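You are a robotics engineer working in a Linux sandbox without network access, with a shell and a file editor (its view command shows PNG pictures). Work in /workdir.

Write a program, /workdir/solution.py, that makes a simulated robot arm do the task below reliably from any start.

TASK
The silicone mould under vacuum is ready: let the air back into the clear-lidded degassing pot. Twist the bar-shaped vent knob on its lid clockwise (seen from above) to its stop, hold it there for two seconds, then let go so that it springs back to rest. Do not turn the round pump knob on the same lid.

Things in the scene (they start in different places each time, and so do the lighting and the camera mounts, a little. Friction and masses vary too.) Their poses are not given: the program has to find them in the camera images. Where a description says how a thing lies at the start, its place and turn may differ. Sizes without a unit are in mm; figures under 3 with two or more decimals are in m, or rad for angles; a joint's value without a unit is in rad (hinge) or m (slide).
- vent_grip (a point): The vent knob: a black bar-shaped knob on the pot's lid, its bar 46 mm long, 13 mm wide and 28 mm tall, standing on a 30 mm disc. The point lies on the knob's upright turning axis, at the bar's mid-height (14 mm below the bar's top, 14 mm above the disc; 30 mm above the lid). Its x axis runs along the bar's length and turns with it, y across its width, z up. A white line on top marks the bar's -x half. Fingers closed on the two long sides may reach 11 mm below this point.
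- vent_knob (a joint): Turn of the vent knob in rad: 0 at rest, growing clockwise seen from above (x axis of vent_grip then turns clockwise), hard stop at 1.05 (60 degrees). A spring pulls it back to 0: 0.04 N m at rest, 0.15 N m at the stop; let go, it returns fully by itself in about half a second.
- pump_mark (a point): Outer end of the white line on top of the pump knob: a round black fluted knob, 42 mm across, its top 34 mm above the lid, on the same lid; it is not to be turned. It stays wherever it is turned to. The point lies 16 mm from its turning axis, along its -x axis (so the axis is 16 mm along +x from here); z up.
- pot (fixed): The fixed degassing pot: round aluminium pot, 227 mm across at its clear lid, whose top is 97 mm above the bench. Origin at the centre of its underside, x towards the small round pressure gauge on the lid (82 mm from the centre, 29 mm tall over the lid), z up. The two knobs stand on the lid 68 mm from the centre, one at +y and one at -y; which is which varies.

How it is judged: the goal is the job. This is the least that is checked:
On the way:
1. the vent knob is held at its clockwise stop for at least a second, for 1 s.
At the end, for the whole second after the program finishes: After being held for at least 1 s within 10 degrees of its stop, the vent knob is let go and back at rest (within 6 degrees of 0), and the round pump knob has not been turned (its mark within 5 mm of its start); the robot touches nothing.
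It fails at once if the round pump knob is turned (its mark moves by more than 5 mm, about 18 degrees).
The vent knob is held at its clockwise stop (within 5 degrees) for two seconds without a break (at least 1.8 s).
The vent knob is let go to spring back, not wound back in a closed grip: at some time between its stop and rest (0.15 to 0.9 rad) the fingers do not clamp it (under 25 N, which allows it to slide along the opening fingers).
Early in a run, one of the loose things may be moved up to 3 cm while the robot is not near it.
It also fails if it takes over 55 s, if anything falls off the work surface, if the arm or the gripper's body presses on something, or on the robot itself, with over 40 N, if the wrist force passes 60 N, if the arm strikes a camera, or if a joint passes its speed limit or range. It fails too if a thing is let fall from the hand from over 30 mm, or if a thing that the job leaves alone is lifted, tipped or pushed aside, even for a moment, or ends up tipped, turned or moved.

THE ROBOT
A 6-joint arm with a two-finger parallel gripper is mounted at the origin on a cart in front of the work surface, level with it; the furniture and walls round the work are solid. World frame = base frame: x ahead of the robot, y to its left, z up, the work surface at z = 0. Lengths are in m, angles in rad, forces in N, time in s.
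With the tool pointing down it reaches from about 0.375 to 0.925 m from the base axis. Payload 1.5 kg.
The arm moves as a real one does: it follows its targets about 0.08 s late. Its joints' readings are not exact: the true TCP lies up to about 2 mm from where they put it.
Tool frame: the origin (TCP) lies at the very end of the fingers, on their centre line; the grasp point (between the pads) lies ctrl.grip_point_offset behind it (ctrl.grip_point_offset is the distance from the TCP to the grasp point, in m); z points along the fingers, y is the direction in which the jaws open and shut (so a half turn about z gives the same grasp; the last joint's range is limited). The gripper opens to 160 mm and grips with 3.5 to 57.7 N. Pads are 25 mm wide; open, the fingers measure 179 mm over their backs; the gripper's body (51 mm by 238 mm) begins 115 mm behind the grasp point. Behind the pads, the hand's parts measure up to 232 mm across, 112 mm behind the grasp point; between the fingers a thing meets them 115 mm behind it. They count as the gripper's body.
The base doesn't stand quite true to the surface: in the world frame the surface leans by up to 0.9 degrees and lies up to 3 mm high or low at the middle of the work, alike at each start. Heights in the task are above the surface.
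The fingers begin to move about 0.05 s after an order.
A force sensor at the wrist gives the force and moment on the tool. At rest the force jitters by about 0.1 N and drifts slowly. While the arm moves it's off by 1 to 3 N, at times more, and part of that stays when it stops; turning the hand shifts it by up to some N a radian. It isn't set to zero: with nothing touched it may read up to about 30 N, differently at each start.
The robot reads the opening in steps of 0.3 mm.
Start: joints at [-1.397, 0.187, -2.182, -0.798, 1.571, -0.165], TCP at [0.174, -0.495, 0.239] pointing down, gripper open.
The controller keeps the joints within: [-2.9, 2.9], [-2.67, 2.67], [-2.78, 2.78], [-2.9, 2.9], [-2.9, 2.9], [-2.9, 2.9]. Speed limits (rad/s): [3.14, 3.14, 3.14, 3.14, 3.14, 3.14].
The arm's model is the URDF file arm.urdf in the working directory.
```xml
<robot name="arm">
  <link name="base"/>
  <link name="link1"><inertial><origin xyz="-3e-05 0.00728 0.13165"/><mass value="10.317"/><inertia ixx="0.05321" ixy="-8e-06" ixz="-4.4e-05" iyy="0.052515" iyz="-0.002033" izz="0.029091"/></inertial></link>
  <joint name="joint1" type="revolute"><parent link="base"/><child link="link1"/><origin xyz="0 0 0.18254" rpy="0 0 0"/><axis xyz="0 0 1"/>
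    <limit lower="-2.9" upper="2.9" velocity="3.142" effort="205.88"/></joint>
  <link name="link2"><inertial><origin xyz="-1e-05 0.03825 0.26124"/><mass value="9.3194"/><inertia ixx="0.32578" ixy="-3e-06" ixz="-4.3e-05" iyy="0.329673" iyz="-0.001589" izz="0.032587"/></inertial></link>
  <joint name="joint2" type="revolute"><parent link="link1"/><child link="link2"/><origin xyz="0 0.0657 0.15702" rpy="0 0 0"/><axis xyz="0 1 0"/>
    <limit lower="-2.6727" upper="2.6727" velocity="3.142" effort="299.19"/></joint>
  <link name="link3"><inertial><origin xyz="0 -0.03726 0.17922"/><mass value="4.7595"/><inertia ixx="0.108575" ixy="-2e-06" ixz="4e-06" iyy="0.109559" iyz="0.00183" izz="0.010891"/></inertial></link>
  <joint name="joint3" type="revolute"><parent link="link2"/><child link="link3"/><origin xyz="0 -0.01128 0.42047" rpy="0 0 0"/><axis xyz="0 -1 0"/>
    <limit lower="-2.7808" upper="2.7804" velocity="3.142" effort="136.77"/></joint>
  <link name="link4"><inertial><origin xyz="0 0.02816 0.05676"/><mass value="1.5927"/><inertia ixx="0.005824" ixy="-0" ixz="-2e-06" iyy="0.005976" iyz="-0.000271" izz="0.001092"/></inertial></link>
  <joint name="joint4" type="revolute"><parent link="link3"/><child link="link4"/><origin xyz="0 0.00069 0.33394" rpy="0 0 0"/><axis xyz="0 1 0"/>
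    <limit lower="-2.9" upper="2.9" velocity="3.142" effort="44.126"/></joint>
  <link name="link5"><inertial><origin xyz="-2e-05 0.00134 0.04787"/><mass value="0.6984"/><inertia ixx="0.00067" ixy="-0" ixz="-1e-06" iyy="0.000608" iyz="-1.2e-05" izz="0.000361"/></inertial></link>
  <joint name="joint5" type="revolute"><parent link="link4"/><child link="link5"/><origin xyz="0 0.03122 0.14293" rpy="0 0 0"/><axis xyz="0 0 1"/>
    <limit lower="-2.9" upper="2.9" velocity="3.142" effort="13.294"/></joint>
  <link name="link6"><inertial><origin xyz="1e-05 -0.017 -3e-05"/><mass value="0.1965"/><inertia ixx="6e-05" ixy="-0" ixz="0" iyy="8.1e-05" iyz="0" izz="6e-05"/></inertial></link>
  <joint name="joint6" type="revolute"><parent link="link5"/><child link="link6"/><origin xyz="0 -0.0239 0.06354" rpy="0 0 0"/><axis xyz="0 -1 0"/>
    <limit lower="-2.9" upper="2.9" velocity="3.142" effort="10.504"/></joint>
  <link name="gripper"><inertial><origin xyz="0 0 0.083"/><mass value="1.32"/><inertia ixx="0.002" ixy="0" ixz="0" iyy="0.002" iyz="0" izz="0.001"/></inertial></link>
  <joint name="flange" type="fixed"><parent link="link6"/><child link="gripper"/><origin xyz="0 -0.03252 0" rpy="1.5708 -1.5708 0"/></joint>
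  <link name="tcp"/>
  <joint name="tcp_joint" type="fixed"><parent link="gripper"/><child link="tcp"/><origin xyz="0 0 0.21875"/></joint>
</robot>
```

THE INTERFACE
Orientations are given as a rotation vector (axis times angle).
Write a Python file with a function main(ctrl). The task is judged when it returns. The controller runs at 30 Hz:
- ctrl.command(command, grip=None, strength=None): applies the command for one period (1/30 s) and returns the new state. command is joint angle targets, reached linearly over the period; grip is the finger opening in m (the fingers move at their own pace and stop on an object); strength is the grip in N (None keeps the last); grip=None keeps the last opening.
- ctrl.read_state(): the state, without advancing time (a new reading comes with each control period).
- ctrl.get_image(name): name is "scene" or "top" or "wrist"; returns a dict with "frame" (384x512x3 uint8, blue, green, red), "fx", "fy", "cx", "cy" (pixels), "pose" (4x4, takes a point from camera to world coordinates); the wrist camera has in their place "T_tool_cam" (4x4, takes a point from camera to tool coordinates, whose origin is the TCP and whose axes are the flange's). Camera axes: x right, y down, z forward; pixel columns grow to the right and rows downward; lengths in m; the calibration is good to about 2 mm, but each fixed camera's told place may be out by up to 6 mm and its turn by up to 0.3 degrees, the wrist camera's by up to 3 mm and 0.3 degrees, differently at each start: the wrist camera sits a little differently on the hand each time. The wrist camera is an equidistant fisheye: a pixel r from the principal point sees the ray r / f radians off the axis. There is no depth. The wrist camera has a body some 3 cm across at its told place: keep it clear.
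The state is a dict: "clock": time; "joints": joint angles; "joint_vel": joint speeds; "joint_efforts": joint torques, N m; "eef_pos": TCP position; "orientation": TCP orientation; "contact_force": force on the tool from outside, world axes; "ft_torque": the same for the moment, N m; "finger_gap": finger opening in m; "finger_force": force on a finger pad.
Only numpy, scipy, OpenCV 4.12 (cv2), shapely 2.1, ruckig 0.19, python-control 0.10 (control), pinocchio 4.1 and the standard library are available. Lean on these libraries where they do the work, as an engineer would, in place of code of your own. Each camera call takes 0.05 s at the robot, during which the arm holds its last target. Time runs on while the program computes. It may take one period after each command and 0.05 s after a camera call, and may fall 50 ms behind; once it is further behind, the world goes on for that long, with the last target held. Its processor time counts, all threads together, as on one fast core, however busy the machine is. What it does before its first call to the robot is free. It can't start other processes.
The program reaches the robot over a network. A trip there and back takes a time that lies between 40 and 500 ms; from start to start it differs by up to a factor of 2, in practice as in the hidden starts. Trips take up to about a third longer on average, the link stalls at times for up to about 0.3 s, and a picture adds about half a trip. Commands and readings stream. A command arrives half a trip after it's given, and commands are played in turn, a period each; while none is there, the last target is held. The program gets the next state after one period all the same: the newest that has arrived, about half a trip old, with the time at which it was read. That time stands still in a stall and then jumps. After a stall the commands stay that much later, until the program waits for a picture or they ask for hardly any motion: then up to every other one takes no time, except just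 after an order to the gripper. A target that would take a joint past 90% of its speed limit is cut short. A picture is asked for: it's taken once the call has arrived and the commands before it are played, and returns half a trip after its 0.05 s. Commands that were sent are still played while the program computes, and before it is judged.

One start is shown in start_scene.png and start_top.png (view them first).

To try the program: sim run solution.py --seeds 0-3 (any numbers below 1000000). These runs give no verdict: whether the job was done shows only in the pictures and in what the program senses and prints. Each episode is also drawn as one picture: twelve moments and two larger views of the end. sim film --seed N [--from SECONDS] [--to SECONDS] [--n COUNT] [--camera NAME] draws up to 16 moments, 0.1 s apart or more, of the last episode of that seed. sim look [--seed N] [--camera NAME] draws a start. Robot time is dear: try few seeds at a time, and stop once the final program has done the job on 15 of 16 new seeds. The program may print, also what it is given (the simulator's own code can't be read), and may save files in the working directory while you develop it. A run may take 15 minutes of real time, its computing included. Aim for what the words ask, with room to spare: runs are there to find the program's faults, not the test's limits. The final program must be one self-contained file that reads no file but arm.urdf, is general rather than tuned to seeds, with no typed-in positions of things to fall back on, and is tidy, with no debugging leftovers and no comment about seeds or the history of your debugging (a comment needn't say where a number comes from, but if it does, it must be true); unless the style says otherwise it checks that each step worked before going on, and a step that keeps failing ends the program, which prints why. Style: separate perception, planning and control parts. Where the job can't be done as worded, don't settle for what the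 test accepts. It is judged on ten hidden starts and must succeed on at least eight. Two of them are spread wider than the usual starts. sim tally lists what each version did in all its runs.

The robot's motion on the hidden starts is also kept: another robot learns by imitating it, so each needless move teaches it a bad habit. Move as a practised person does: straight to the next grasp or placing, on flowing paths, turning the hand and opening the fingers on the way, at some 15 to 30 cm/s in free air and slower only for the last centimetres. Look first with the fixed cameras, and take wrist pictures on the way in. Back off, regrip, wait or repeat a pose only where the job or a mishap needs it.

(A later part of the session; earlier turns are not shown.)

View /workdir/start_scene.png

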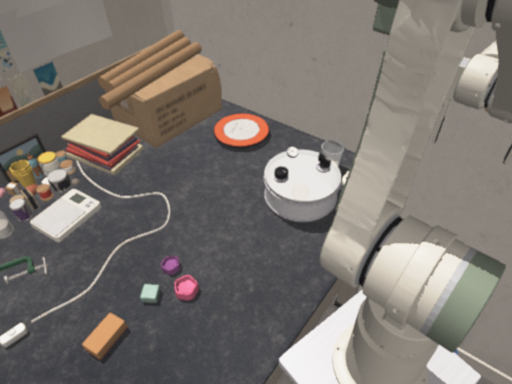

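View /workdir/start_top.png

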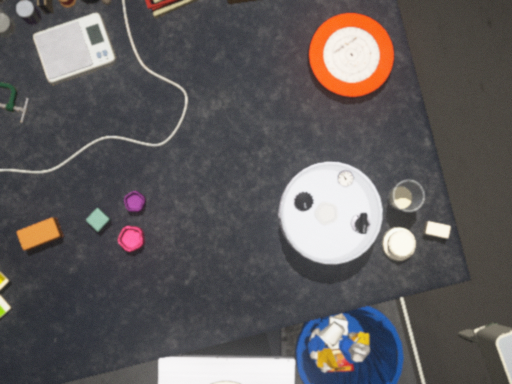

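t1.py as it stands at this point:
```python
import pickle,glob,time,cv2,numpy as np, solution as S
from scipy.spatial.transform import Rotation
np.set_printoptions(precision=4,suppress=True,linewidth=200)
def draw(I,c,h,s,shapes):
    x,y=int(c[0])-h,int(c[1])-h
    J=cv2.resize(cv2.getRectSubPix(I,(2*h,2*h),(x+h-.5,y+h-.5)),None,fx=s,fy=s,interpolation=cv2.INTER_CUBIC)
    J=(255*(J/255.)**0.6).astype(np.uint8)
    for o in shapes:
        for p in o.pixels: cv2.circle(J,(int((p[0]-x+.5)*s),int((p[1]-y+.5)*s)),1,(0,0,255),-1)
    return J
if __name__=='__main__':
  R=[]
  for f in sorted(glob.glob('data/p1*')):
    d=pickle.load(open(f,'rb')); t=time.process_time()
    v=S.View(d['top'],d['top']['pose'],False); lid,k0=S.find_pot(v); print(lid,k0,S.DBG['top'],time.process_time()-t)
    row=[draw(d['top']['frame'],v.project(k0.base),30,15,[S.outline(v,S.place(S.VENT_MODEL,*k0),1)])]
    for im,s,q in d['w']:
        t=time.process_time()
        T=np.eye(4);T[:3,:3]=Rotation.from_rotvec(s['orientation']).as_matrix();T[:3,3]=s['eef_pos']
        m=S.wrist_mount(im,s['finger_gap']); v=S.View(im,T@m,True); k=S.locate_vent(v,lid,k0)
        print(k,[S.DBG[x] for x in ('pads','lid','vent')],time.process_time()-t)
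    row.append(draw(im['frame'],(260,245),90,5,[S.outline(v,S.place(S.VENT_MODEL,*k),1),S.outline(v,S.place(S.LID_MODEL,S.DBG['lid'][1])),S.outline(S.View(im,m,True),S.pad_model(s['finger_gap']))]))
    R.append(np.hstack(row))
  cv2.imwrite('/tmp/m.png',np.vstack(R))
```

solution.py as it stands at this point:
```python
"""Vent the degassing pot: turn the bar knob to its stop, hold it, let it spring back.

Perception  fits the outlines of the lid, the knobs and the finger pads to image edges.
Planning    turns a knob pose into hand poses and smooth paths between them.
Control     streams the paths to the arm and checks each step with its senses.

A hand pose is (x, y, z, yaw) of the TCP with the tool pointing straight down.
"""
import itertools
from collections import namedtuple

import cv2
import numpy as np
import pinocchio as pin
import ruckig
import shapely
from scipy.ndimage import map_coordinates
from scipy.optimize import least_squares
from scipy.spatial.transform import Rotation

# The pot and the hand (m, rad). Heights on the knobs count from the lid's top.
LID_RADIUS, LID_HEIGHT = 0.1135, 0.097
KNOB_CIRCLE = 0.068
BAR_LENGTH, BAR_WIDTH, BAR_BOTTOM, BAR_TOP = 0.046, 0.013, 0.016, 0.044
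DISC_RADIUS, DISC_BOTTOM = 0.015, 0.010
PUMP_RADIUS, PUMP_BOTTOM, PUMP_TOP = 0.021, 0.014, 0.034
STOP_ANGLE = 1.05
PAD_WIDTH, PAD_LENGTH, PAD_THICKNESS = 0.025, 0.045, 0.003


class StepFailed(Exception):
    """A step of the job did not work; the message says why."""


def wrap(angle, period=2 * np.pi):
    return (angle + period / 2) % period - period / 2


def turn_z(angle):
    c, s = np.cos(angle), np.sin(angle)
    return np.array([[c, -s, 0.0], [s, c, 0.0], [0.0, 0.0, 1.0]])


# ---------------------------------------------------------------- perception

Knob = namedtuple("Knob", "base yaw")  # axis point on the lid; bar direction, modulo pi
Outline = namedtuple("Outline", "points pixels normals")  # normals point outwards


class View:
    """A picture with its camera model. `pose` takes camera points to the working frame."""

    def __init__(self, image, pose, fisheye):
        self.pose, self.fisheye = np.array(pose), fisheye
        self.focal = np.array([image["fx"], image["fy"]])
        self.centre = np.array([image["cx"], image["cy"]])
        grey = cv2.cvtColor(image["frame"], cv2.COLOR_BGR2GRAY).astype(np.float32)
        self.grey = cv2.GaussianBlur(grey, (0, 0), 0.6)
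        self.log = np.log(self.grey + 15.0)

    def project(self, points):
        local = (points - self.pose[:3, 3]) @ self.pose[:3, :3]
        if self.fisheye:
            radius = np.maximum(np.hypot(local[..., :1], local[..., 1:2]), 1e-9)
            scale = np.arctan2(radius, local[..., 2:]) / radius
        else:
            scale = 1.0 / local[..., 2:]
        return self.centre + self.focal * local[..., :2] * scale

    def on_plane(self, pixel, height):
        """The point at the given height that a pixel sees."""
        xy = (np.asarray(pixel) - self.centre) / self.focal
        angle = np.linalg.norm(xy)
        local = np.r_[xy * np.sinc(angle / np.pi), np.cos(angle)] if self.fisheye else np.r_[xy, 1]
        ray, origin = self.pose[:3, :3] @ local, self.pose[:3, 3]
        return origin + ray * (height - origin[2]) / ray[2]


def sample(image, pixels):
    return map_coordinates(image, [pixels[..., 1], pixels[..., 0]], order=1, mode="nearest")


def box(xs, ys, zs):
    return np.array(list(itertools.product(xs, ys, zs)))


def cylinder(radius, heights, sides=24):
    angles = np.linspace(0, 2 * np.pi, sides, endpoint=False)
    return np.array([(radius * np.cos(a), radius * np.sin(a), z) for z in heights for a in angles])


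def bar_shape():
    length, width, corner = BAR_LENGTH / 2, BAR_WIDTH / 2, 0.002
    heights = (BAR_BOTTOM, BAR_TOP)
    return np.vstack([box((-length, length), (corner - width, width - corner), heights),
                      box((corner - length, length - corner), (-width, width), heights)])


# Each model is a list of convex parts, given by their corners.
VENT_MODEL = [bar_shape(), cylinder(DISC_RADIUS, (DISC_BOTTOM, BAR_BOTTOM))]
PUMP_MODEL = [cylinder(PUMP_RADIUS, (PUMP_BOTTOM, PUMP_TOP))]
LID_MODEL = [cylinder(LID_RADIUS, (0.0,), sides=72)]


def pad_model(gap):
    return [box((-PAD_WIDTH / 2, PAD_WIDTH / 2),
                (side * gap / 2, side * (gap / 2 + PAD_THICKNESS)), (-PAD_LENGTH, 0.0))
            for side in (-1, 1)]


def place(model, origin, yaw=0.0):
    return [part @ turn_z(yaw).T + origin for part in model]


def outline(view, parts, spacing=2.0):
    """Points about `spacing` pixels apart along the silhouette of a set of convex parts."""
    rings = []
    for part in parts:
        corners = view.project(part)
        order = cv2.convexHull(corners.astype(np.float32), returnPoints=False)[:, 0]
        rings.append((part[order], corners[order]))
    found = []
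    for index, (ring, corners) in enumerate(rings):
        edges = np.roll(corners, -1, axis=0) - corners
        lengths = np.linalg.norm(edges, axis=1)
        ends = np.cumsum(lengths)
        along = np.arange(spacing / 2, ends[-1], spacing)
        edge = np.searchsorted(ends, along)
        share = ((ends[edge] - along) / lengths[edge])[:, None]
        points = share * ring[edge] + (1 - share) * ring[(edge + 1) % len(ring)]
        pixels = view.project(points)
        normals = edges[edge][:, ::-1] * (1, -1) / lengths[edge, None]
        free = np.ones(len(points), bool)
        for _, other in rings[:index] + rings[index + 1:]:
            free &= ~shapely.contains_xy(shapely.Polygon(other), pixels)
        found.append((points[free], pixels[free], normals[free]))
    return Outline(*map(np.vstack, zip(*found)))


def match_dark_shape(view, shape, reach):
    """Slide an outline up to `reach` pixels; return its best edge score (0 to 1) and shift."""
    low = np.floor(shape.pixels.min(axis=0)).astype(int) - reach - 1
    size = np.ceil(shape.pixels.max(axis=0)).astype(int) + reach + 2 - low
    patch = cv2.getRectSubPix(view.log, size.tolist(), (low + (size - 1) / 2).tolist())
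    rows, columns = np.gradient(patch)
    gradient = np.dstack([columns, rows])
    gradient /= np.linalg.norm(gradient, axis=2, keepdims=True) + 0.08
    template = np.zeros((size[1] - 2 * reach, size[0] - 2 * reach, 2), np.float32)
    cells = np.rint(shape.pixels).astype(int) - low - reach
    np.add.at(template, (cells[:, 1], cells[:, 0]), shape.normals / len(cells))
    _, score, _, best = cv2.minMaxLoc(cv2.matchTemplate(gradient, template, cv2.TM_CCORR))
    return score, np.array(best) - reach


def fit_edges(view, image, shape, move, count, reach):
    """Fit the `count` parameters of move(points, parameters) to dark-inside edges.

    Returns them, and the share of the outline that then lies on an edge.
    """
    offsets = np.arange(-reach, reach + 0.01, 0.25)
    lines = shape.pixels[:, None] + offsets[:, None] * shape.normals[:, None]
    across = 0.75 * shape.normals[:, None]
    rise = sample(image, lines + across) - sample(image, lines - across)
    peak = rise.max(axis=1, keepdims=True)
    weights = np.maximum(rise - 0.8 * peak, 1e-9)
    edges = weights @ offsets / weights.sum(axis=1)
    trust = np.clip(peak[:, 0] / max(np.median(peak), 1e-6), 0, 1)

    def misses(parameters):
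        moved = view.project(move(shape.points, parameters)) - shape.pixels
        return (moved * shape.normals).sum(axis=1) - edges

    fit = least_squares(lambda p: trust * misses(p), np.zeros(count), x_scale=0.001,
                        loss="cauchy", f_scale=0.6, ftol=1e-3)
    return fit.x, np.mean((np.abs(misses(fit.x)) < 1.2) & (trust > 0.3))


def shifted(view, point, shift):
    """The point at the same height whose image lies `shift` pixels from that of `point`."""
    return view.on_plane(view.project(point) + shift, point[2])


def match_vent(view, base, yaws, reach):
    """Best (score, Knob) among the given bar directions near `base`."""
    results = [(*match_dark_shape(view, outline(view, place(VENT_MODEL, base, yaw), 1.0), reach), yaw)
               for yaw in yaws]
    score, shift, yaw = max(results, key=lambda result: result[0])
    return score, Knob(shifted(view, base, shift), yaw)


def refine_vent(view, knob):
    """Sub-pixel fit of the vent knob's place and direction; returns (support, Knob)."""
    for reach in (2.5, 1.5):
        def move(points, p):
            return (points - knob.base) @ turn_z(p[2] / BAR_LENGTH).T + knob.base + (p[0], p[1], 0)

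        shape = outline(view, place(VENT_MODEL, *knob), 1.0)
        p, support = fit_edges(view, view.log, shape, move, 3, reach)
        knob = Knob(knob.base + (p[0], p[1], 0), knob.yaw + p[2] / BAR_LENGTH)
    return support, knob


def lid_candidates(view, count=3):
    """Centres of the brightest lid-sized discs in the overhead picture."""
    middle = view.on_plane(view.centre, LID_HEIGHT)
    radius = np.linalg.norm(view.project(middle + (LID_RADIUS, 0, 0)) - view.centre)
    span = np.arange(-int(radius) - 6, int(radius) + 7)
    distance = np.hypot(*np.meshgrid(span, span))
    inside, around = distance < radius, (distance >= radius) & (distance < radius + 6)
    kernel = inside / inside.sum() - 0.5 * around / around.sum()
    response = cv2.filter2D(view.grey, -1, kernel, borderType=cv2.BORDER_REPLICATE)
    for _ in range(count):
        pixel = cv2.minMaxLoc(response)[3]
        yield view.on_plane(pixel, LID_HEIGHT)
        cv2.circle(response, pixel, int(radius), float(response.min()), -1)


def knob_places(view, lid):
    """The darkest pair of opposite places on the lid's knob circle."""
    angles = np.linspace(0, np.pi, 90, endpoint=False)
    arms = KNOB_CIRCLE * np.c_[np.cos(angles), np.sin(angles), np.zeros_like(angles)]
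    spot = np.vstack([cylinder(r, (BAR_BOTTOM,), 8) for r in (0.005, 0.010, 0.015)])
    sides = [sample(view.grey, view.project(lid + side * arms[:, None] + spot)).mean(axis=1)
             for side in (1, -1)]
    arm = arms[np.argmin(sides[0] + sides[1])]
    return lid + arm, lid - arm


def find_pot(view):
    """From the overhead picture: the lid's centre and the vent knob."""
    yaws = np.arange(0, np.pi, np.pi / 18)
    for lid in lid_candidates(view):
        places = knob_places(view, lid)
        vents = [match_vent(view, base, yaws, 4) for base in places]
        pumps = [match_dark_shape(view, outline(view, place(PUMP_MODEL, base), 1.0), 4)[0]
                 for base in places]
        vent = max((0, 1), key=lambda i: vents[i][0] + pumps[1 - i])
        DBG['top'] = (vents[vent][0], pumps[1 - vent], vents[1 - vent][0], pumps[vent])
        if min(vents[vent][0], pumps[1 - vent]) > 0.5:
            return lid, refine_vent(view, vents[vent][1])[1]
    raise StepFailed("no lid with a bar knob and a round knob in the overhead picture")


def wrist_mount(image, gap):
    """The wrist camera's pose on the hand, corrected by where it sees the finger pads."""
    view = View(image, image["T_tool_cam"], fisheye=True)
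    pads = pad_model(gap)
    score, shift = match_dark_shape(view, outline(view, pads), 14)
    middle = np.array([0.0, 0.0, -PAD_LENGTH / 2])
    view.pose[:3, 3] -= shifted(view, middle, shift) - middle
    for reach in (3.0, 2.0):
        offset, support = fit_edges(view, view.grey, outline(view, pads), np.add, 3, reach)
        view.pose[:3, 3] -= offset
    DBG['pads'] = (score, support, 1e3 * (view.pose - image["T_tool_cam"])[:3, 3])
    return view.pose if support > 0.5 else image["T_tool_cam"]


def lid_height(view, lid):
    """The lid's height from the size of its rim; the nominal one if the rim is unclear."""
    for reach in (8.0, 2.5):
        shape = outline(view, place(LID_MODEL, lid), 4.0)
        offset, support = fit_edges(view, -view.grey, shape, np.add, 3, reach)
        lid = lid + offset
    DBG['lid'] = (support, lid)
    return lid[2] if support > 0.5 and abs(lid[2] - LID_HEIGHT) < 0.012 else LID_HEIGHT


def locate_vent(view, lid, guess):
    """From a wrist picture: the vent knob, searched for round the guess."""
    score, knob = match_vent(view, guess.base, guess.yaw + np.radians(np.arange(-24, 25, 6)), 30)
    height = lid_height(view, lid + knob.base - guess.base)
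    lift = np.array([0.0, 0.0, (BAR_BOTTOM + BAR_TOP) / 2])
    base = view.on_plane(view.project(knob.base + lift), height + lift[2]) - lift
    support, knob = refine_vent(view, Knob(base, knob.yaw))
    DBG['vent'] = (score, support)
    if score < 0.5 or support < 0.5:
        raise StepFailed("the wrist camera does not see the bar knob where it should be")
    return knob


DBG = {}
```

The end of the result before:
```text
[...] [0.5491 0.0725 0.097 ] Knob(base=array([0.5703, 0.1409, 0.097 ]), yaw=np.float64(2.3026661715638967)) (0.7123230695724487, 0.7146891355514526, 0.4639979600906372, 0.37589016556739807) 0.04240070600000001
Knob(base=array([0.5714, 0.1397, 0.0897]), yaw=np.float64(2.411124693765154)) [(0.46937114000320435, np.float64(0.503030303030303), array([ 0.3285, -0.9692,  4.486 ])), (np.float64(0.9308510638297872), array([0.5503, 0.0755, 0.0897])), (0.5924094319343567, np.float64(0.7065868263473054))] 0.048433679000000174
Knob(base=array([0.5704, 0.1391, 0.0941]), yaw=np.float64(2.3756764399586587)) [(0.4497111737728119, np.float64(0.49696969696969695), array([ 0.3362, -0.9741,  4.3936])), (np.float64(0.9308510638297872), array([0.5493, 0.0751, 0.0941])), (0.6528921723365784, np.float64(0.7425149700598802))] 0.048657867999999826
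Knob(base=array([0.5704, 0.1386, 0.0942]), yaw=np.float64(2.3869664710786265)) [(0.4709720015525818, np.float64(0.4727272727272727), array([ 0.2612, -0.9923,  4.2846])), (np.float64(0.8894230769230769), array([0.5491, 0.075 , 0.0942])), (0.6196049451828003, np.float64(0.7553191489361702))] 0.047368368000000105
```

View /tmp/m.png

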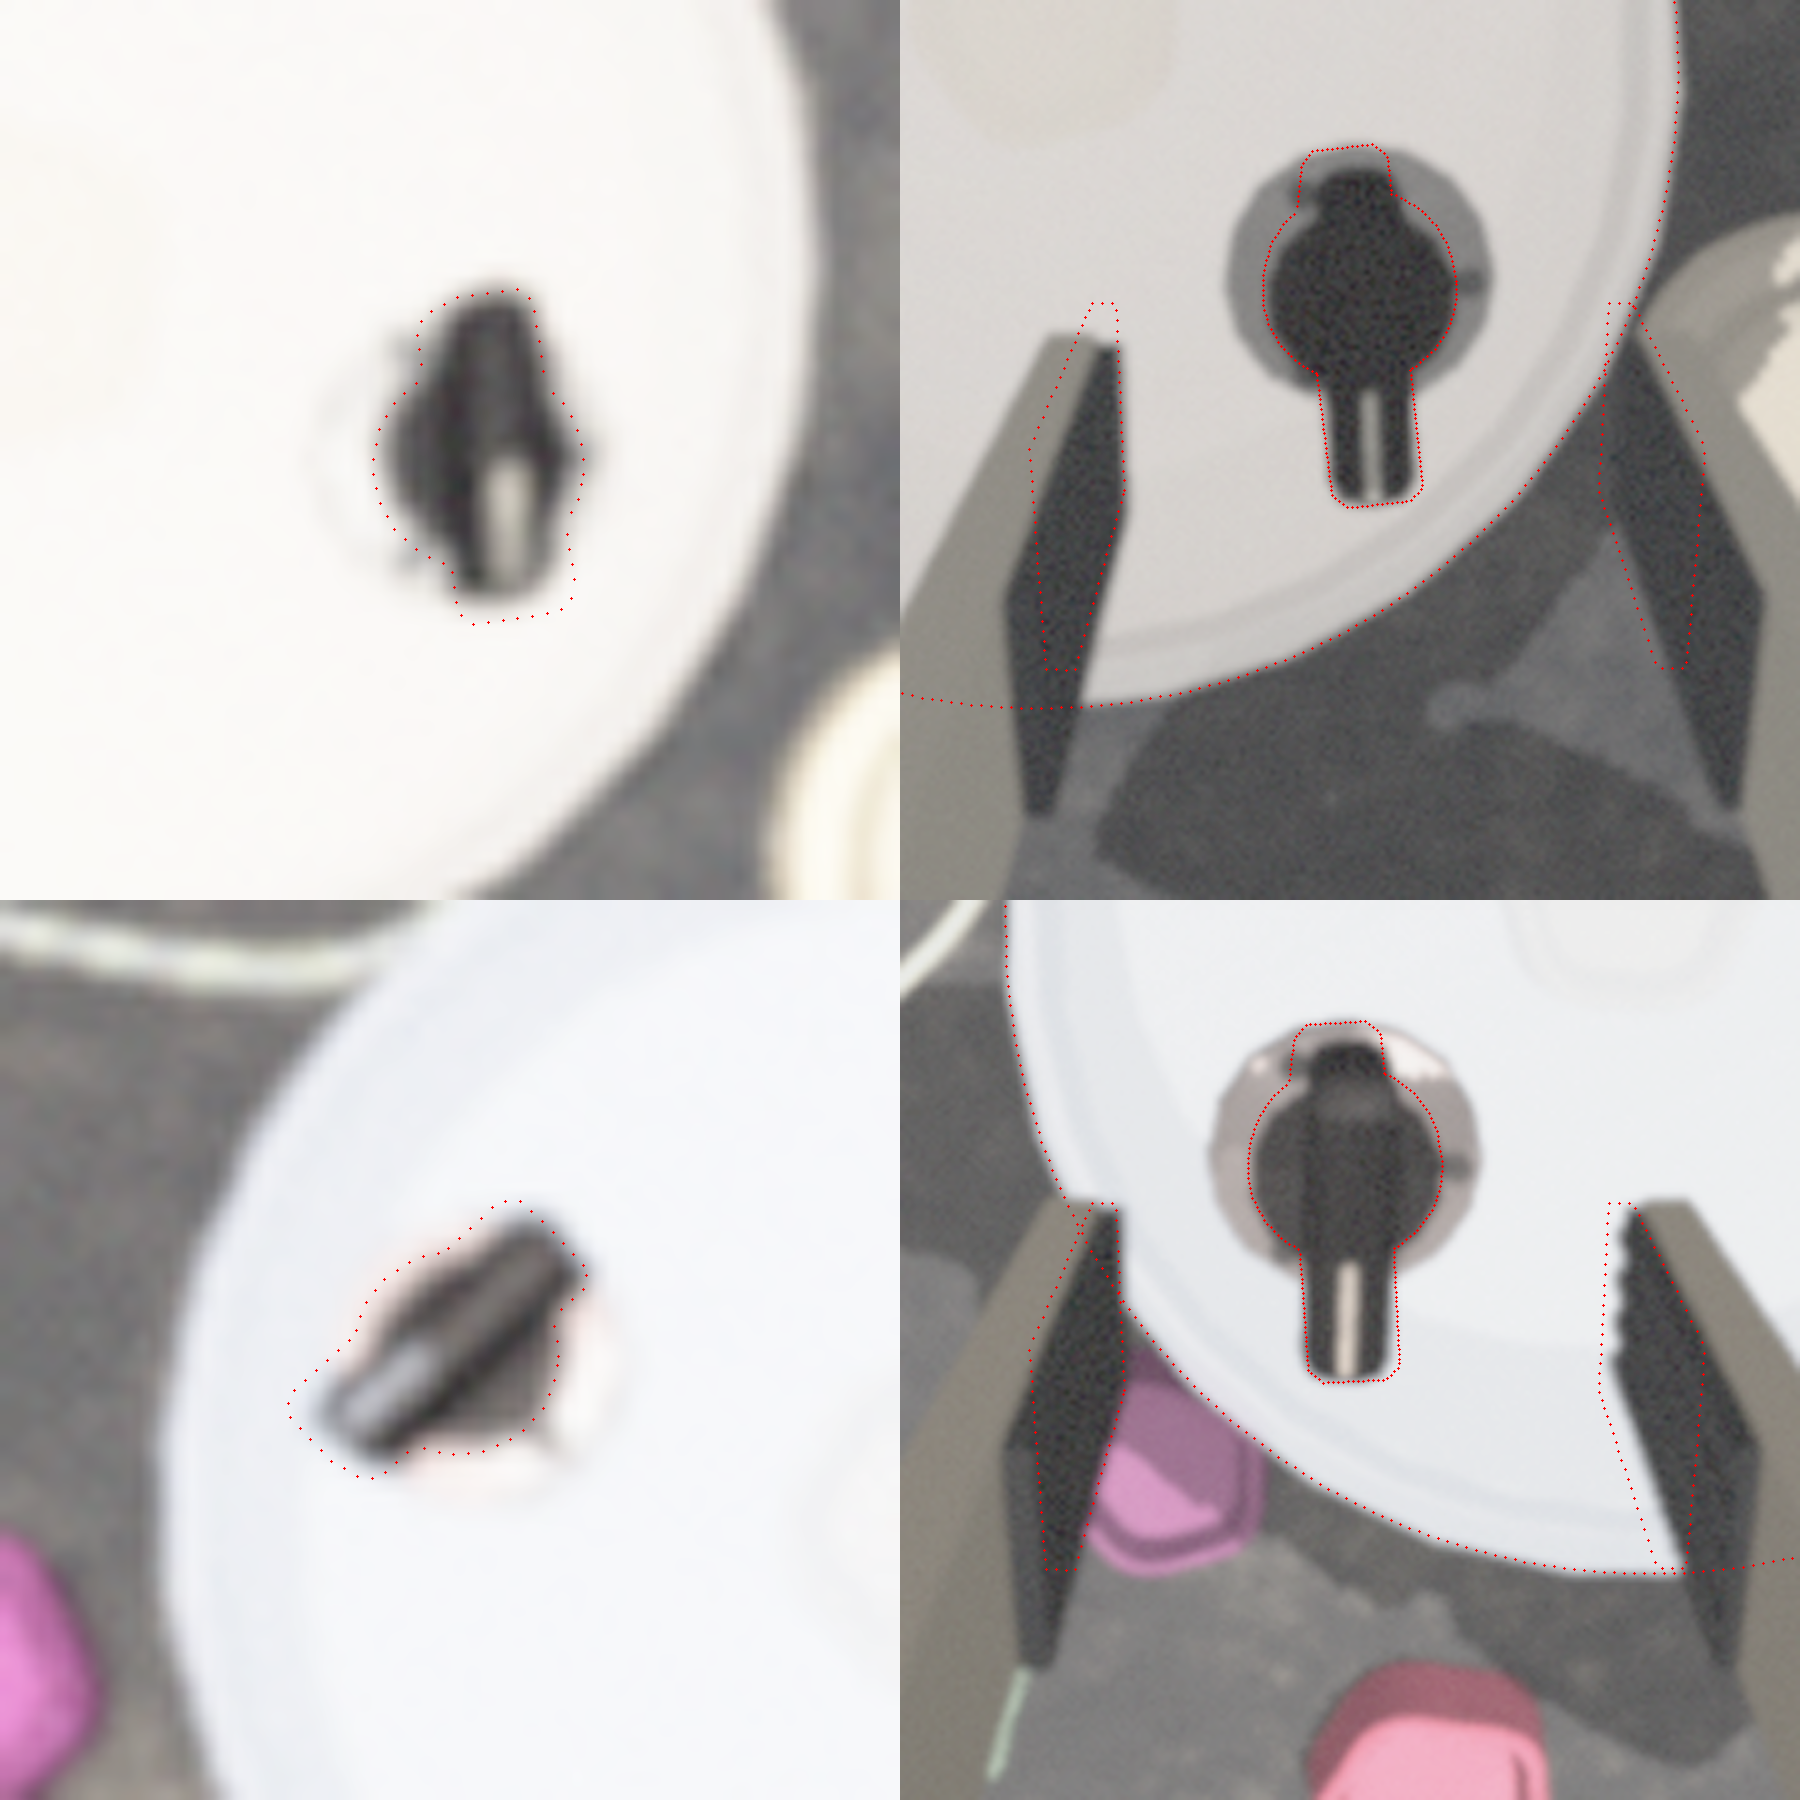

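```bash
cd /workdir; cat > t2.py <<'E'
import pickle,glob,time,cv2,numpy as np, solution as S
from t1 import draw
from scipy.optimize import minimize, least_squares
from scipy.spatial.transform import Rotation
np.set_printoptions(precision=2,suppress=True,linewidth=200)
D=[pickle.load(open(f,'rb')) for f in sorted(glob.glob('data/p1*'))]
def sc(v,parts,img):
    o=S.outline(v,parts,1.0); r=S.sample(img,o.pixels+.7*o.normals)-S.sample(img,o.pixels-.7*o.normals)
    return np.mean(np.sign(r)*np.abs(r)**.5)
def pads(p):
    w,L,t,i,tip=p[:5]*1e-3
    return [S.box((-w/2,w/2),(s*(.03+i),s*(.03+i+t)),(-L,-tip)) for s in(-1,1)]
V=[S.View(d['w'][1][0],d['w'][1][0]['T_tool_cam'],True) for d in D]; P0=V[0].pose.copy()
# corner clicks
clk=[[(312,135),(353,370),(210,792),(185,495),(1072,128),(1035,345),(1212,790),(1245,490)],
     [(322,955-875),(355,1185-875),(203,1603-875),(180,1295-875),(1072,960-875),(1035,1175-875),(1205,1600-875),(1240,1290-875)]]
def r(p):
    w,L,t=p[:3]*1e-3; out=[]
    for k,v in enumerate(V):
        v.pose=P0.copy(); v.pose[:3,3]+=p[3+3*k:6+3*k]*1e-3
        pts=np.array([x for s in(-1,1) for x in [(w/2,s*(.03+t),0),(-w/2,s*.03,0),(-w/2,s*(.03+t),-L),(w/2,s*(.03+t),-L)]])
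        out.append((v.project(pts)-((np.array(clk[k])+.5)/7-.5+(165,205))).ravel())
    return np.concatenate(out)
f=least_squares(r,[23,60,3,0,0,0,0,0,0.]); print(f.x,f.fun)
def c(p):
    s=0
    for k,v in enumerate(V):
        v.pose=P0.copy(); v.pose[:3,3]+=p[4+3*k:7+3*k]*1e-3
        s+=sc(v,pads(np.r_[p[:4],0]),(v.grey/255)**2.2)
    return -s
x=np.r_[f.x[:3],0,f.x[3:]]
for _ in range(3):
    x=minimize(c,x,method='Nelder-Mead',options=dict(initial_simplex=np.vstack([x,x+.5*np.eye(len(x))]),maxfev=3000,adaptive=True)).x; print(x,c(x))
R=[draw(d['w'][1][0]['frame'],(260,255),90,5,[S.outline(v,pads(np.r_[x[:4],0]))]) for d,v in zip(D,V)]
# knob
W=[];B=[]
for k,d in enumerate(D):
    v=S.View(d['top'],d['top']['pose'],False); lid,k0=S.find_pot(v)
    for im,s,q in d['w'][1:]:
        T=np.eye(4);T[:3,:3]=Rotation.from_rotvec(s['orientation']).as_matrix();T[:3,3]=s['eef_pos']
        v=S.View(im,T@V[k].pose,True); kk=S.locate_vent(v,lid,k0); W.append((v,kk,im,S.DBG['lid'][1])); print(kk.base*1e3,kk.yaw,S.DBG['lid'][1]*1e3, np.linalg.norm(kk.base-S.DBG['lid'][1])*1e3)
def model(p):
    L,Lt,w,c,R,zb=p[:6]*1e-3
    return [np.vstack([S.box((-l/2,l/2),(c-w/2,w/2-c),(z,)) for l,z in((L,.016),(Lt,.044))]+[S.box((c-l/2,l/2-c),(-w/2,w/2),(z,))for l,z in((L,.016),(Lt,.044))]),S.cylinder(R,(zb,.016))]
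def parts(p,j):
    kk=W[j][1]; e=p[6+3*j:9+3*j]; return S.place(model(p),kk.base+np.r_[e[:2],0]*1e-3,kk.yaw+e[2]/40)
c=lambda p:-sum(sc(W[j][0],parts(p,j),(W[j][0].grey/255)**2.2) for j in range(4))
x=np.r_[42,44,12.5,2,14.5,12,np.zeros(12)]
for _ in range(3):
    x=minimize(c,x,method='Nelder-Mead',options=dict(initial_simplex=np.vstack([x,x+.5*np.eye(len(x))]),maxfev=2500,adaptive=True)).x; print(x,c(x))
R2=[draw(W[j][2]['frame'],W[j][0].project(W[j][1].base+(0,0,.02)),45,10,[S.outline(W[j][0],parts(x,j),1)]) for j in (1,3)]
cv2.imwrite('/tmp/m.png',np.vstack([np.hstack(R),np.hstack(R2)]))
E
python3 t2.py
```

View /tmp/m.png

```text
[21.73 65.94  1.99  1.16 -1.14  6.15 -2.75 -0.98  4.09] [ 1.14 -0.9   0.08 -1.29 -0.14 -0.06 -0.61  0.22 -0.    0.03  0.07  2.11 -0.26 -0.52  0.1   0.38 -0.37 -0.37 -0.35  0.15  0.53 -0.57 -0.09  0.49 -0.48 -1.12 -0.3   1.44  0.42 -0.8   0.27  0.75]
[22.34 65.77  2.76 -0.46  0.98 -1.16  6.33 -2.69 -1.03  3.92] -0.4656918
[22.34 65.77  2.76 -0.46  0.98 -1.16  6.33 -2.69 -1.03  3.93] -0.46569198
[22.34 65.77  2.76 -0.46  0.98 -1.16  6.33 -2.69 -1.03  3.93] -0.46569198
[ 521.46 -227.3    88.03] 0.09683323820622661 [ 551.28 -166.1    88.03] 68.08430813180979
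[ 518.08 -228.05   88.25] 0.0030920481205411366 [ 551.19 -166.16   88.25] 70.19008284174761
[569.36 142.03  90.2 ] 2.41481168908142 [548.17  77.75  90.2 ] 67.68223065718153
[569.29 141.28  90.3 ] 2.387117792907105 [548.01  77.69  90.3 ] 67.05850057881933
[44.23 44.47 13.33  3.11 15.07 13.37 -0.91 -0.67 -1.57  2.58 -0.18  1.64 -0.86  0.02 -4.   -1.17  0.83 -2.77] -1.3458136
[44.44 44.41 13.27  3.39 15.07 13.43 -0.96 -0.66 -1.58  2.52 -0.18  1.69 -0.87  0.02 -4.04 -1.17  0.85 -2.82] -1.3470719
[44.44 44.42 13.28  3.4  15.07 13.45 -0.95 -0.66 -1.59  2.49 -0.18  1.69 -0.88  0.02 -4.03 -1.18  0.86 -2.83] -1.3472129
```

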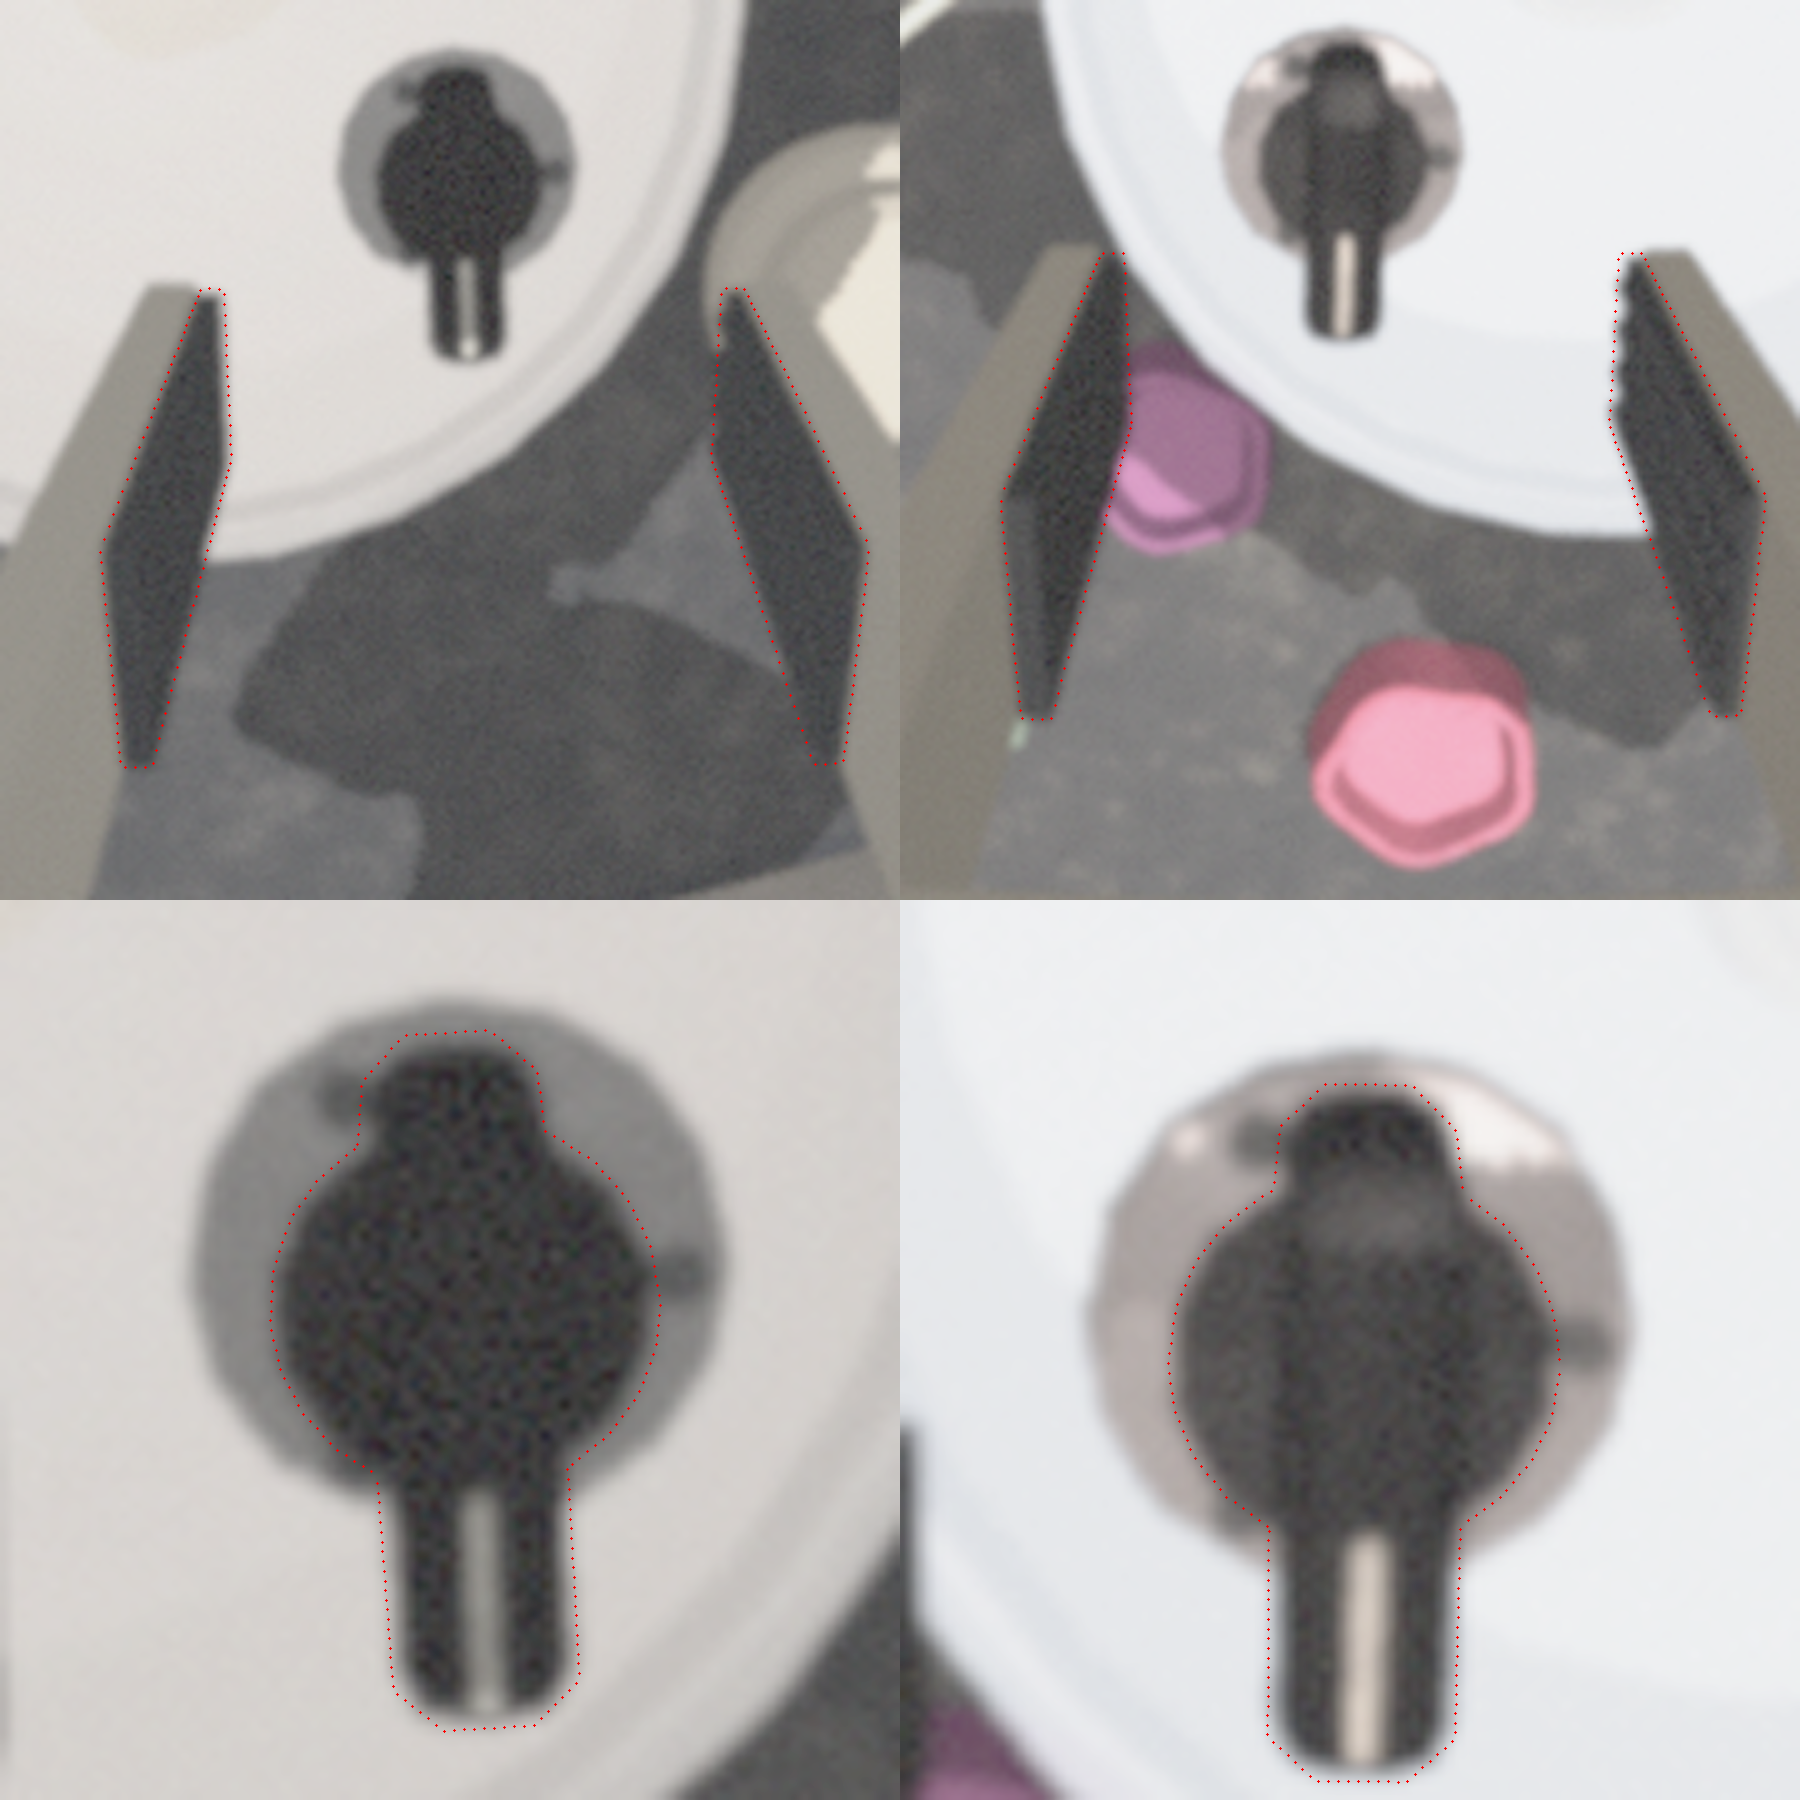

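```bash
cd /workdir; python3 - <<'E'
s=open('solution.py').read()
s=s.replace("DISC_RADIUS, DISC_BOTTOM = 0.015, 0.010","DISC_RADIUS, DISC_BOTTOM = 0.015, 0.013")
s=s.replace("PAD_WIDTH, PAD_LENGTH, PAD_THICKNESS = 0.025, 0.045, 0.003","PAD_WIDTH, PAD_LENGTH, PAD_THICKNESS = 0.022, 0.0658, 0.002")
s=s.replace("length, width, corner = BAR_LENGTH / 2, BAR_WIDTH / 2, 0.002","length, width, corner = BAR_LENGTH / 2 - 0.001, BAR_WIDTH / 2, 0.0033")
s=s.replace('''def fit_edges(view, image, shape, move, count, reach):
    """Fit the `count` parameters of move(points, parameters) to dark-inside edges.

    Returns them, and the share of the outline that then lies on an edge.
''','''def fit_edges(view, image, shape, move, reach, swell=1.0):
    """Fit the three parameters of move(points, parameters) to dark-inside edges.

    Returns them, and the share of the outline that then lies on an edge. Blur makes dark
    things look thin, so the outline may also swell or shrink evenly, unless `swell` is 0.
''')
s=s.replace('''        moved = view.project(move(shape.points, parameters)) - shape.pixels
        return (moved * shape.normals).sum(axis=1) - edges
''','''        moved = view.project(move(shape.points, parameters[:3])) - shape.pixels
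        return (moved * shape.normals).sum(axis=1) + 1000 * swell * parameters[3] - edges
''')
s=s.replace("np.zeros(count)","np.zeros(4)").replace("return fit.x, np.mean","return fit.x[:3], np.mean")
s=s.replace("fit_edges(view, view.log, shape, move, 3, reach)","fit_edges(view, view.grey, shape, move, reach)")
s=s.replace("outline(view, pads), np.add, 3, reach)","outline(view, pads), np.add, reach)")
s=s.replace("shape, np.add, 3, reach)","shape, np.add, reach, swell=0)")
s=s.replace("for reach in (2.5, 1.5):","for reach in (2.5, 2.0, 1.5):")
s=s.replace("DBG = {}\n",'''DBG = {}

# ------------------------------------------------------------------ planning

PERIOD = 1 / 30
LOOK_HEIGHT = 0.050  # fingertips above the bar's top
GRIP_DEPTH = 0.018  # fingertips below the bar's top
OPEN_GAP = 0.064  # room for the bar to swing freely between the pads
GRIP_FORCE = 20.0
OVERTURN = 0.06  # how far the hand turns past the stop, to keep the knob against it
HOLD_TIME = 2.0

Pace = namedtuple("Pace", "speed acceleration turn_speed turn_acceleration")
TRAVEL = Pace(0.29, 0.7, 1.4, 3.0)
CLOSE_IN = Pace(0.15, 0.4, 1.2, 3.5)


class Kinematics:
    def __init__(self):
        self.model = pin.buildModelFromUrdf("arm.urdf")
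        self.data = self.model.createData()
        self.tcp = self.model.getFrameId("tcp")

    def forward(self, joints):
        pin.framesForwardKinematics(self.model, self.data, np.asarray(joints, float))
        return self.data.oMf[self.tcp].homogeneous

    def hand_pose(self, joints):
        tool = self.forward(joints)
        return np.r_[tool[:3, 3], np.arctan2(tool[1, 0], tool[0, 0])]

    def inverse(self, pose, joints):
        """Joint angles for a hand pose, on the same branch as `joints`."""
        goal = turn_z(pose[3]) @ np.diag([1.0, -1.0, -1.0])
        for _ in range(30):
            tool = self.forward(joints)
            error = np.r_[pose[:3] - tool[:3, 3], pin.log3(goal @ tool[:3, :3].T)]
            if np.abs(error).max() < 1e-6:
                if np.all(np.abs(joints) < self.model.upperPositionLimit - 0.01):
                    return joints
                break
            jacobian = pin.computeFrameJacobian(self.model, self.data, joints, self.tcp,
                                                pin.LOCAL_WORLD_ALIGNED)
            joints = joints + np.linalg.solve(jacobian, error)
        raise StepFailed(f"the hand cannot reach {np.round(pose, 3)}")


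def hand_over(knob, height, near_yaw):
    """The hand on the knob's axis, jaws across the bar, `height` above the bar's top."""
    yaw = near_yaw + wrap(knob.yaw - near_yaw, np.pi)
    return np.r_[knob.base + (0, 0, BAR_TOP + height), yaw]


def progress(length, turn, pace):
    """A jerk-limited rise from 0 to 1, one value a period, for a move of this size."""
    length, turn = max(length, 1e-4), max(abs(turn), 1e-3)
    request = ruckig.InputParameter(1)
    request.target_position = [1.0]
    request.max_velocity = [min(pace.speed / length, pace.turn_speed / turn)]
    acceleration = min(pace.acceleration / length, pace.turn_acceleration / turn)
    request.max_acceleration, request.max_jerk = [acceleration], [6 * acceleration]
    motion = ruckig.Trajectory(1)
    ruckig.Ruckig(1).calculate(request, motion)
    times = np.linspace(0, motion.duration, int(np.ceil(motion.duration / PERIOD)) + 1)[1:]
    return np.array([motion.at_time(t)[0][0] for t in times])


def plan_path(start, goal, pace):
    """Hand poses from start to goal. Long moves sweep round the base, short ones are straight."""
    first, last = (np.r_[np.hypot(*p[:2]), np.arctan2(p[1], p[0]), p[2:]] for p in (start, goal))
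    change = last - first
    length = np.linalg.norm(change[:3] * (1, max(first[0], last[0]), 1))
    radius, bearing, z, yaw = (first + progress(length, change[3], pace)[:, None] * change).T
    return np.c_[radius * np.cos(bearing), radius * np.sin(bearing), z, yaw]


# ------------------------------------------------------------------- control

class Robot:
    def __init__(self, ctrl, kinematics):
        self.ctrl, self.kinematics = ctrl, kinematics
        self.state = ctrl.read_state()
        self.joints = np.array(self.state["joints"], float)
        self.pose = kinematics.hand_pose(self.joints)

    def step(self, grip=None, strength=None):
        self.state = self.ctrl.command(self.joints, grip=grip, strength=strength)

    def move(self, goal, pace, grip=None):
        for self.pose in plan_path(self.pose, goal, pace):
            self.joints = self.kinematics.inverse(self.pose, self.joints)
            self.step(grip)

    def wait_until(self, condition, timeout):
        for _ in range(int(timeout / PERIOD)):
            if condition(self.state):
                return True
            self.step()
        return False

    def wrist_view(self):
        image = self.ctrl.get_image("wrist")
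        self.state = self.ctrl.read_state()
        mount = wrist_mount(image, self.state["finger_gap"])
        return View(image, self.kinematics.forward(self.state["joints"]) @ mount, fisheye=True)


def main(ctrl):
    robot = Robot(ctrl, Kinematics())
    image = ctrl.get_image("top")
    lid, guess = find_pot(View(image, image["pose"], fisheye=False))
    robot.move(hand_over(guess, LOOK_HEIGHT, 0.0), TRAVEL, grip=OPEN_GAP)
    knob = locate_vent(robot.wrist_view(), lid, guess)
    print(guess, knob, DBG)
    grasp = hand_over(knob, -GRIP_DEPTH, robot.pose[3])
    robot.move(grasp, CLOSE_IN)
    robot.step(0.0, GRIP_FORCE)
    robot.wait_until(lambda s: False, 1.2)
    robot.move(grasp - (0, 0, 0, 0.95), CLOSE_IN)
    robot.move(grasp - (0, 0, 0, 1.2), Pace(1, 1, 0.15, 1))
    robot.wait_until(lambda s: False, 1.2)
    robot.step(OPEN_GAP)
    robot.wait_until(lambda s: False, 1.0)
    robot.move(robot.pose + (0, 0, 0.07, 0), CLOSE_IN)
    print(locate_vent(robot.wrist_view(), lid, knob), DBG)
''')
open('solution.py','w').write(s)
E
cat > wrap.txt <<'E'

_main = main
def main(ctrl):
    import pickle, time, os
    np.set_printoptions(precision=4, suppress=True, linewidth=200)
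    L = {'log': [], 'im': []}
    class W:
        grip_point_offset = ctrl.grip_point_offset
        def read_state(s): return ctrl.read_state()
        def command(s, q, grip=None, strength=None):
            st = ctrl.command(q, grip=grip, strength=strength); L['log'].append((np.array(q), grip, st)); return st
        def get_image(s, n):
            im = ctrl.get_image(n); L['im'].append((n, im, ctrl.read_state(), len(L['log']))); return im
    try: _main(W())
    finally:
        name = 'data/r_%d.pkl' % (abs(L['im'][0][1]['frame'].astype(int).sum()) % 100000)
        pickle.dump(L, open(name, 'wb')); print(name)
E
cat > show.py <<'E'
import pickle,sys,numpy as np, solution as S
np.set_printoptions(precision=2,suppress=True,linewidth=200,floatmode='fixed',sign=' ')
K=S.Kinematics(); L=pickle.load(open(sys.argv[1],'rb')); st=int(sys.argv[2])
_,_,s0,i0=L['im'][1]; y0=None
for q,g,s in L['log'][i0::st]:
    p=K.hand_pose(s['joints']); c=K.hand_pose(q); R=S.turn_z(p[3]).T
    print('%.2f cmd %.3f yaw %.3f'%(s['clock'],c[3],p[3]),(p-c)[:3]*1e3,'gap %.1f ff %.1f'%(s['finger_gap']*1e3,s['finger_force']),R@(s['contact_force']-s0['contact_force']),R@(s['ft_torque']-s0['ft_torque']),'%.2f'%s['joint_efforts'][5])
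E
python3 t1.py; cat solution.py wrap.txt > dev.py; sim run dev.py --seeds 1,2
```

```text
[ 0.5533 -0.1667  0.097 ] Knob(base=array([ 0.5239, -0.2298,  0.097 ]), yaw=np.float64(0.058651102735596705)) (0.76188063621521, 0.758682370185852, 0.5594515800476074, 0.4781704843044281) 0.05194721999999996
Knob(base=array([ 0.521 , -0.2281,  0.0883]), yaw=np.float64(0.041042342464795926)) [(0.5555598735809326, np.float64(0.9113300492610837), array([ 1.1916, -1.0821,  6.0309])), (np.float64(0.9518716577540107), array([ 0.5516, -0.1661,  0.0883])), (0.627204179763794, np.float64(0.9245283018867925))] 0.057252002000000024
Knob(base=array([ 0.5207, -0.2282,  0.0883]), yaw=np.float64(0.0388830293300322)) [(0.563896894454956, np.float64(0.916256157635468), array([ 1.1928, -1.0844,  6.0463])), (np.float64(0.9518716577540107), array([ 0.5515, -0.1662,  0.0883])), (0.6326093077659607, np.float64(0.94375))] 0.05445225100000006
Knob(base=array([ 0.5206, -0.2283,  0.0888]), yaw=np.float64(0.042616242685425736)) [(0.5905520915985107, np.float64(0.9064039408866995), array([ 1.1868, -1.0753,  5.7977])), (np.float64(0.9468599033816425), array([ 0.5514, -0.1662,  0.0888])), (0.5739240050315857, np.float64(0.9615384615384616))] 0.053684121000000085
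[0.5491 0.0725 0.097 ] Knob(base=array([0.57  , 0.1386, 0.097 ]), yaw=np.float64(2.3132965532374694)) (0.744069516658783, 0.7146891355514526, 0.5196002125740051, 0.37589016556739807) 0.04314333799999992
Knob(base=array([0.5686, 0.1419, 0.0903]), yaw=np.float64(2.3118901079079097)) [(0.5953124761581421, np.float64(0.9751243781094527), array([-2.4752, -0.9853,  3.8646])), (np.float64(0.9308510638297872), array([0.5484, 0.0776, 0.0903])), (0.6824495196342468, np.float64(0.9746835443037974))] 0.04829842800000006
Knob(base=array([0.5685, 0.1419, 0.0903]), yaw=np.float64(2.3145462679712003)) [(0.6026098728179932, np.float64(0.9751243781094527), array([-2.495 , -0.9886,  3.8551])), (np.float64(0.9308510638297872), array([0.5483, 0.0776, 0.0903])), (0.6849991083145142, np.float64(0.9556962025316456))] 0.046267676999999896
Knob(base=array([0.5682, 0.142 , 0.0901]), yaw=np.float64(2.3171373544605447)) [(0.5998777151107788, np.float64(0.9751243781094527), array([-2.5533, -1.0019,  4.1251])), (np.float64(0.8894230769230769), array([0.5481, 0.0776, 0.0901])), (0.6437668800354004, np.float64(0.9779005524861878))] 0.04948350900000009
seed 1: ran (15.07 s, 0.06 s of it while the program computed)
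  peaks (forces smoothed over 0.04 s; joint_speed as a share of its limit): {'wrist_N': 6.72, 'joint_speed': 0.37}
  printed:
    Knob(base=array([0.6265, 0.0037, 0.097 ]), yaw=np.float64(0.2931590557847723)) Knob(base=array([ 0.6302, -0.0022,  0.0916]), yaw=np.float64(0.30707722383805847)) {'top': (0.7536901235580444, 0.7488731741905212, 0.5960898399353027, 0.5350061655044556), 'pads': (0.576056182384491, np.float64(0.9702970297029703), array([0.9359, 1.76  , 5.0562])), 'lid': (np.float64(0.9312169312169312), array([0.6108, 0.064 , 0.0916])), 'vent': (0.5887153148651123, np.float64(0.9101796407185628))}
    Knob(base=array([ 0.6309, -0.001 ,  0.0919]), yaw=np.float64(0.3174081676125183)) {'top': (0.7536901235580444, 0.7488731741905212, 0.5960898399353027, 0.5350061655044556), 'pads': (0.5981354713439941, np.float64(0.9556650246305419), array([0.6961, 1.6838, 5.5821])), 'lid': (np.float64(0.6497175141242938), array([0.6116, 0.0657, 0.0919])), 'vent': (0.6389622688293457, np.float64(0.8303030303030303))}
    data/r_67640.pkl
seed 2: ran (14.07 s, 0.11 s of it while the program computed)
  peaks (forces smoothed over 0.04 s; joint_speed as a share of its limit): {'wrist_N': 9.83, 'joint_speed': 0.37}
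  printed:
    Knob(base=array([ 0.5605, -0.1657,  0.097 ]), yaw=np.float64(2.585964268018817)) Knob(base=array([ 0.5566, -0.1633,  0.0897]), yaw=np.float64(2.5743580688840986)) {'top': (0.7622292637825012, 0.7626762390136719, 0.5468782782554626, 0.5290716886520386), 'pads': (0.6490961909294128, np.float64(0.9704433497536946), array([ 1.9396, -0.6758,  4.2847])), 'lid': (np.float64(0.9106145251396648), array([ 0.5608, -0.0943,  0.0897])), 'vent': (0.6275604963302612, np.float64(0.9451219512195121))}
    Knob(base=array([ 0.5574, -0.1633,  0.0901]), yaw=np.float64(2.5749544513474443)) {'top': (0.7622292637825012, 0.7626762390136719, 0.5468782782554626, 0.5290716886520386), 'pads': (0.6037514805793762, np.float64(0.8507462686567164), array([ 1.9221, -0.8762,  4.3842])), 'lid': (np.float64(0.8238636363636364), array([ 0.5616, -0.093 ,  0.0901])), 'vent': (0.6432980298995972, np.float64(0.9085365853658537))}
    data/r_21279.pkl
seed 1 drawn, picture: /workdir/pics/film_5_1.png
seed 2 drawn, picture: /workdir/pics/film_5_2.png
2 run
```

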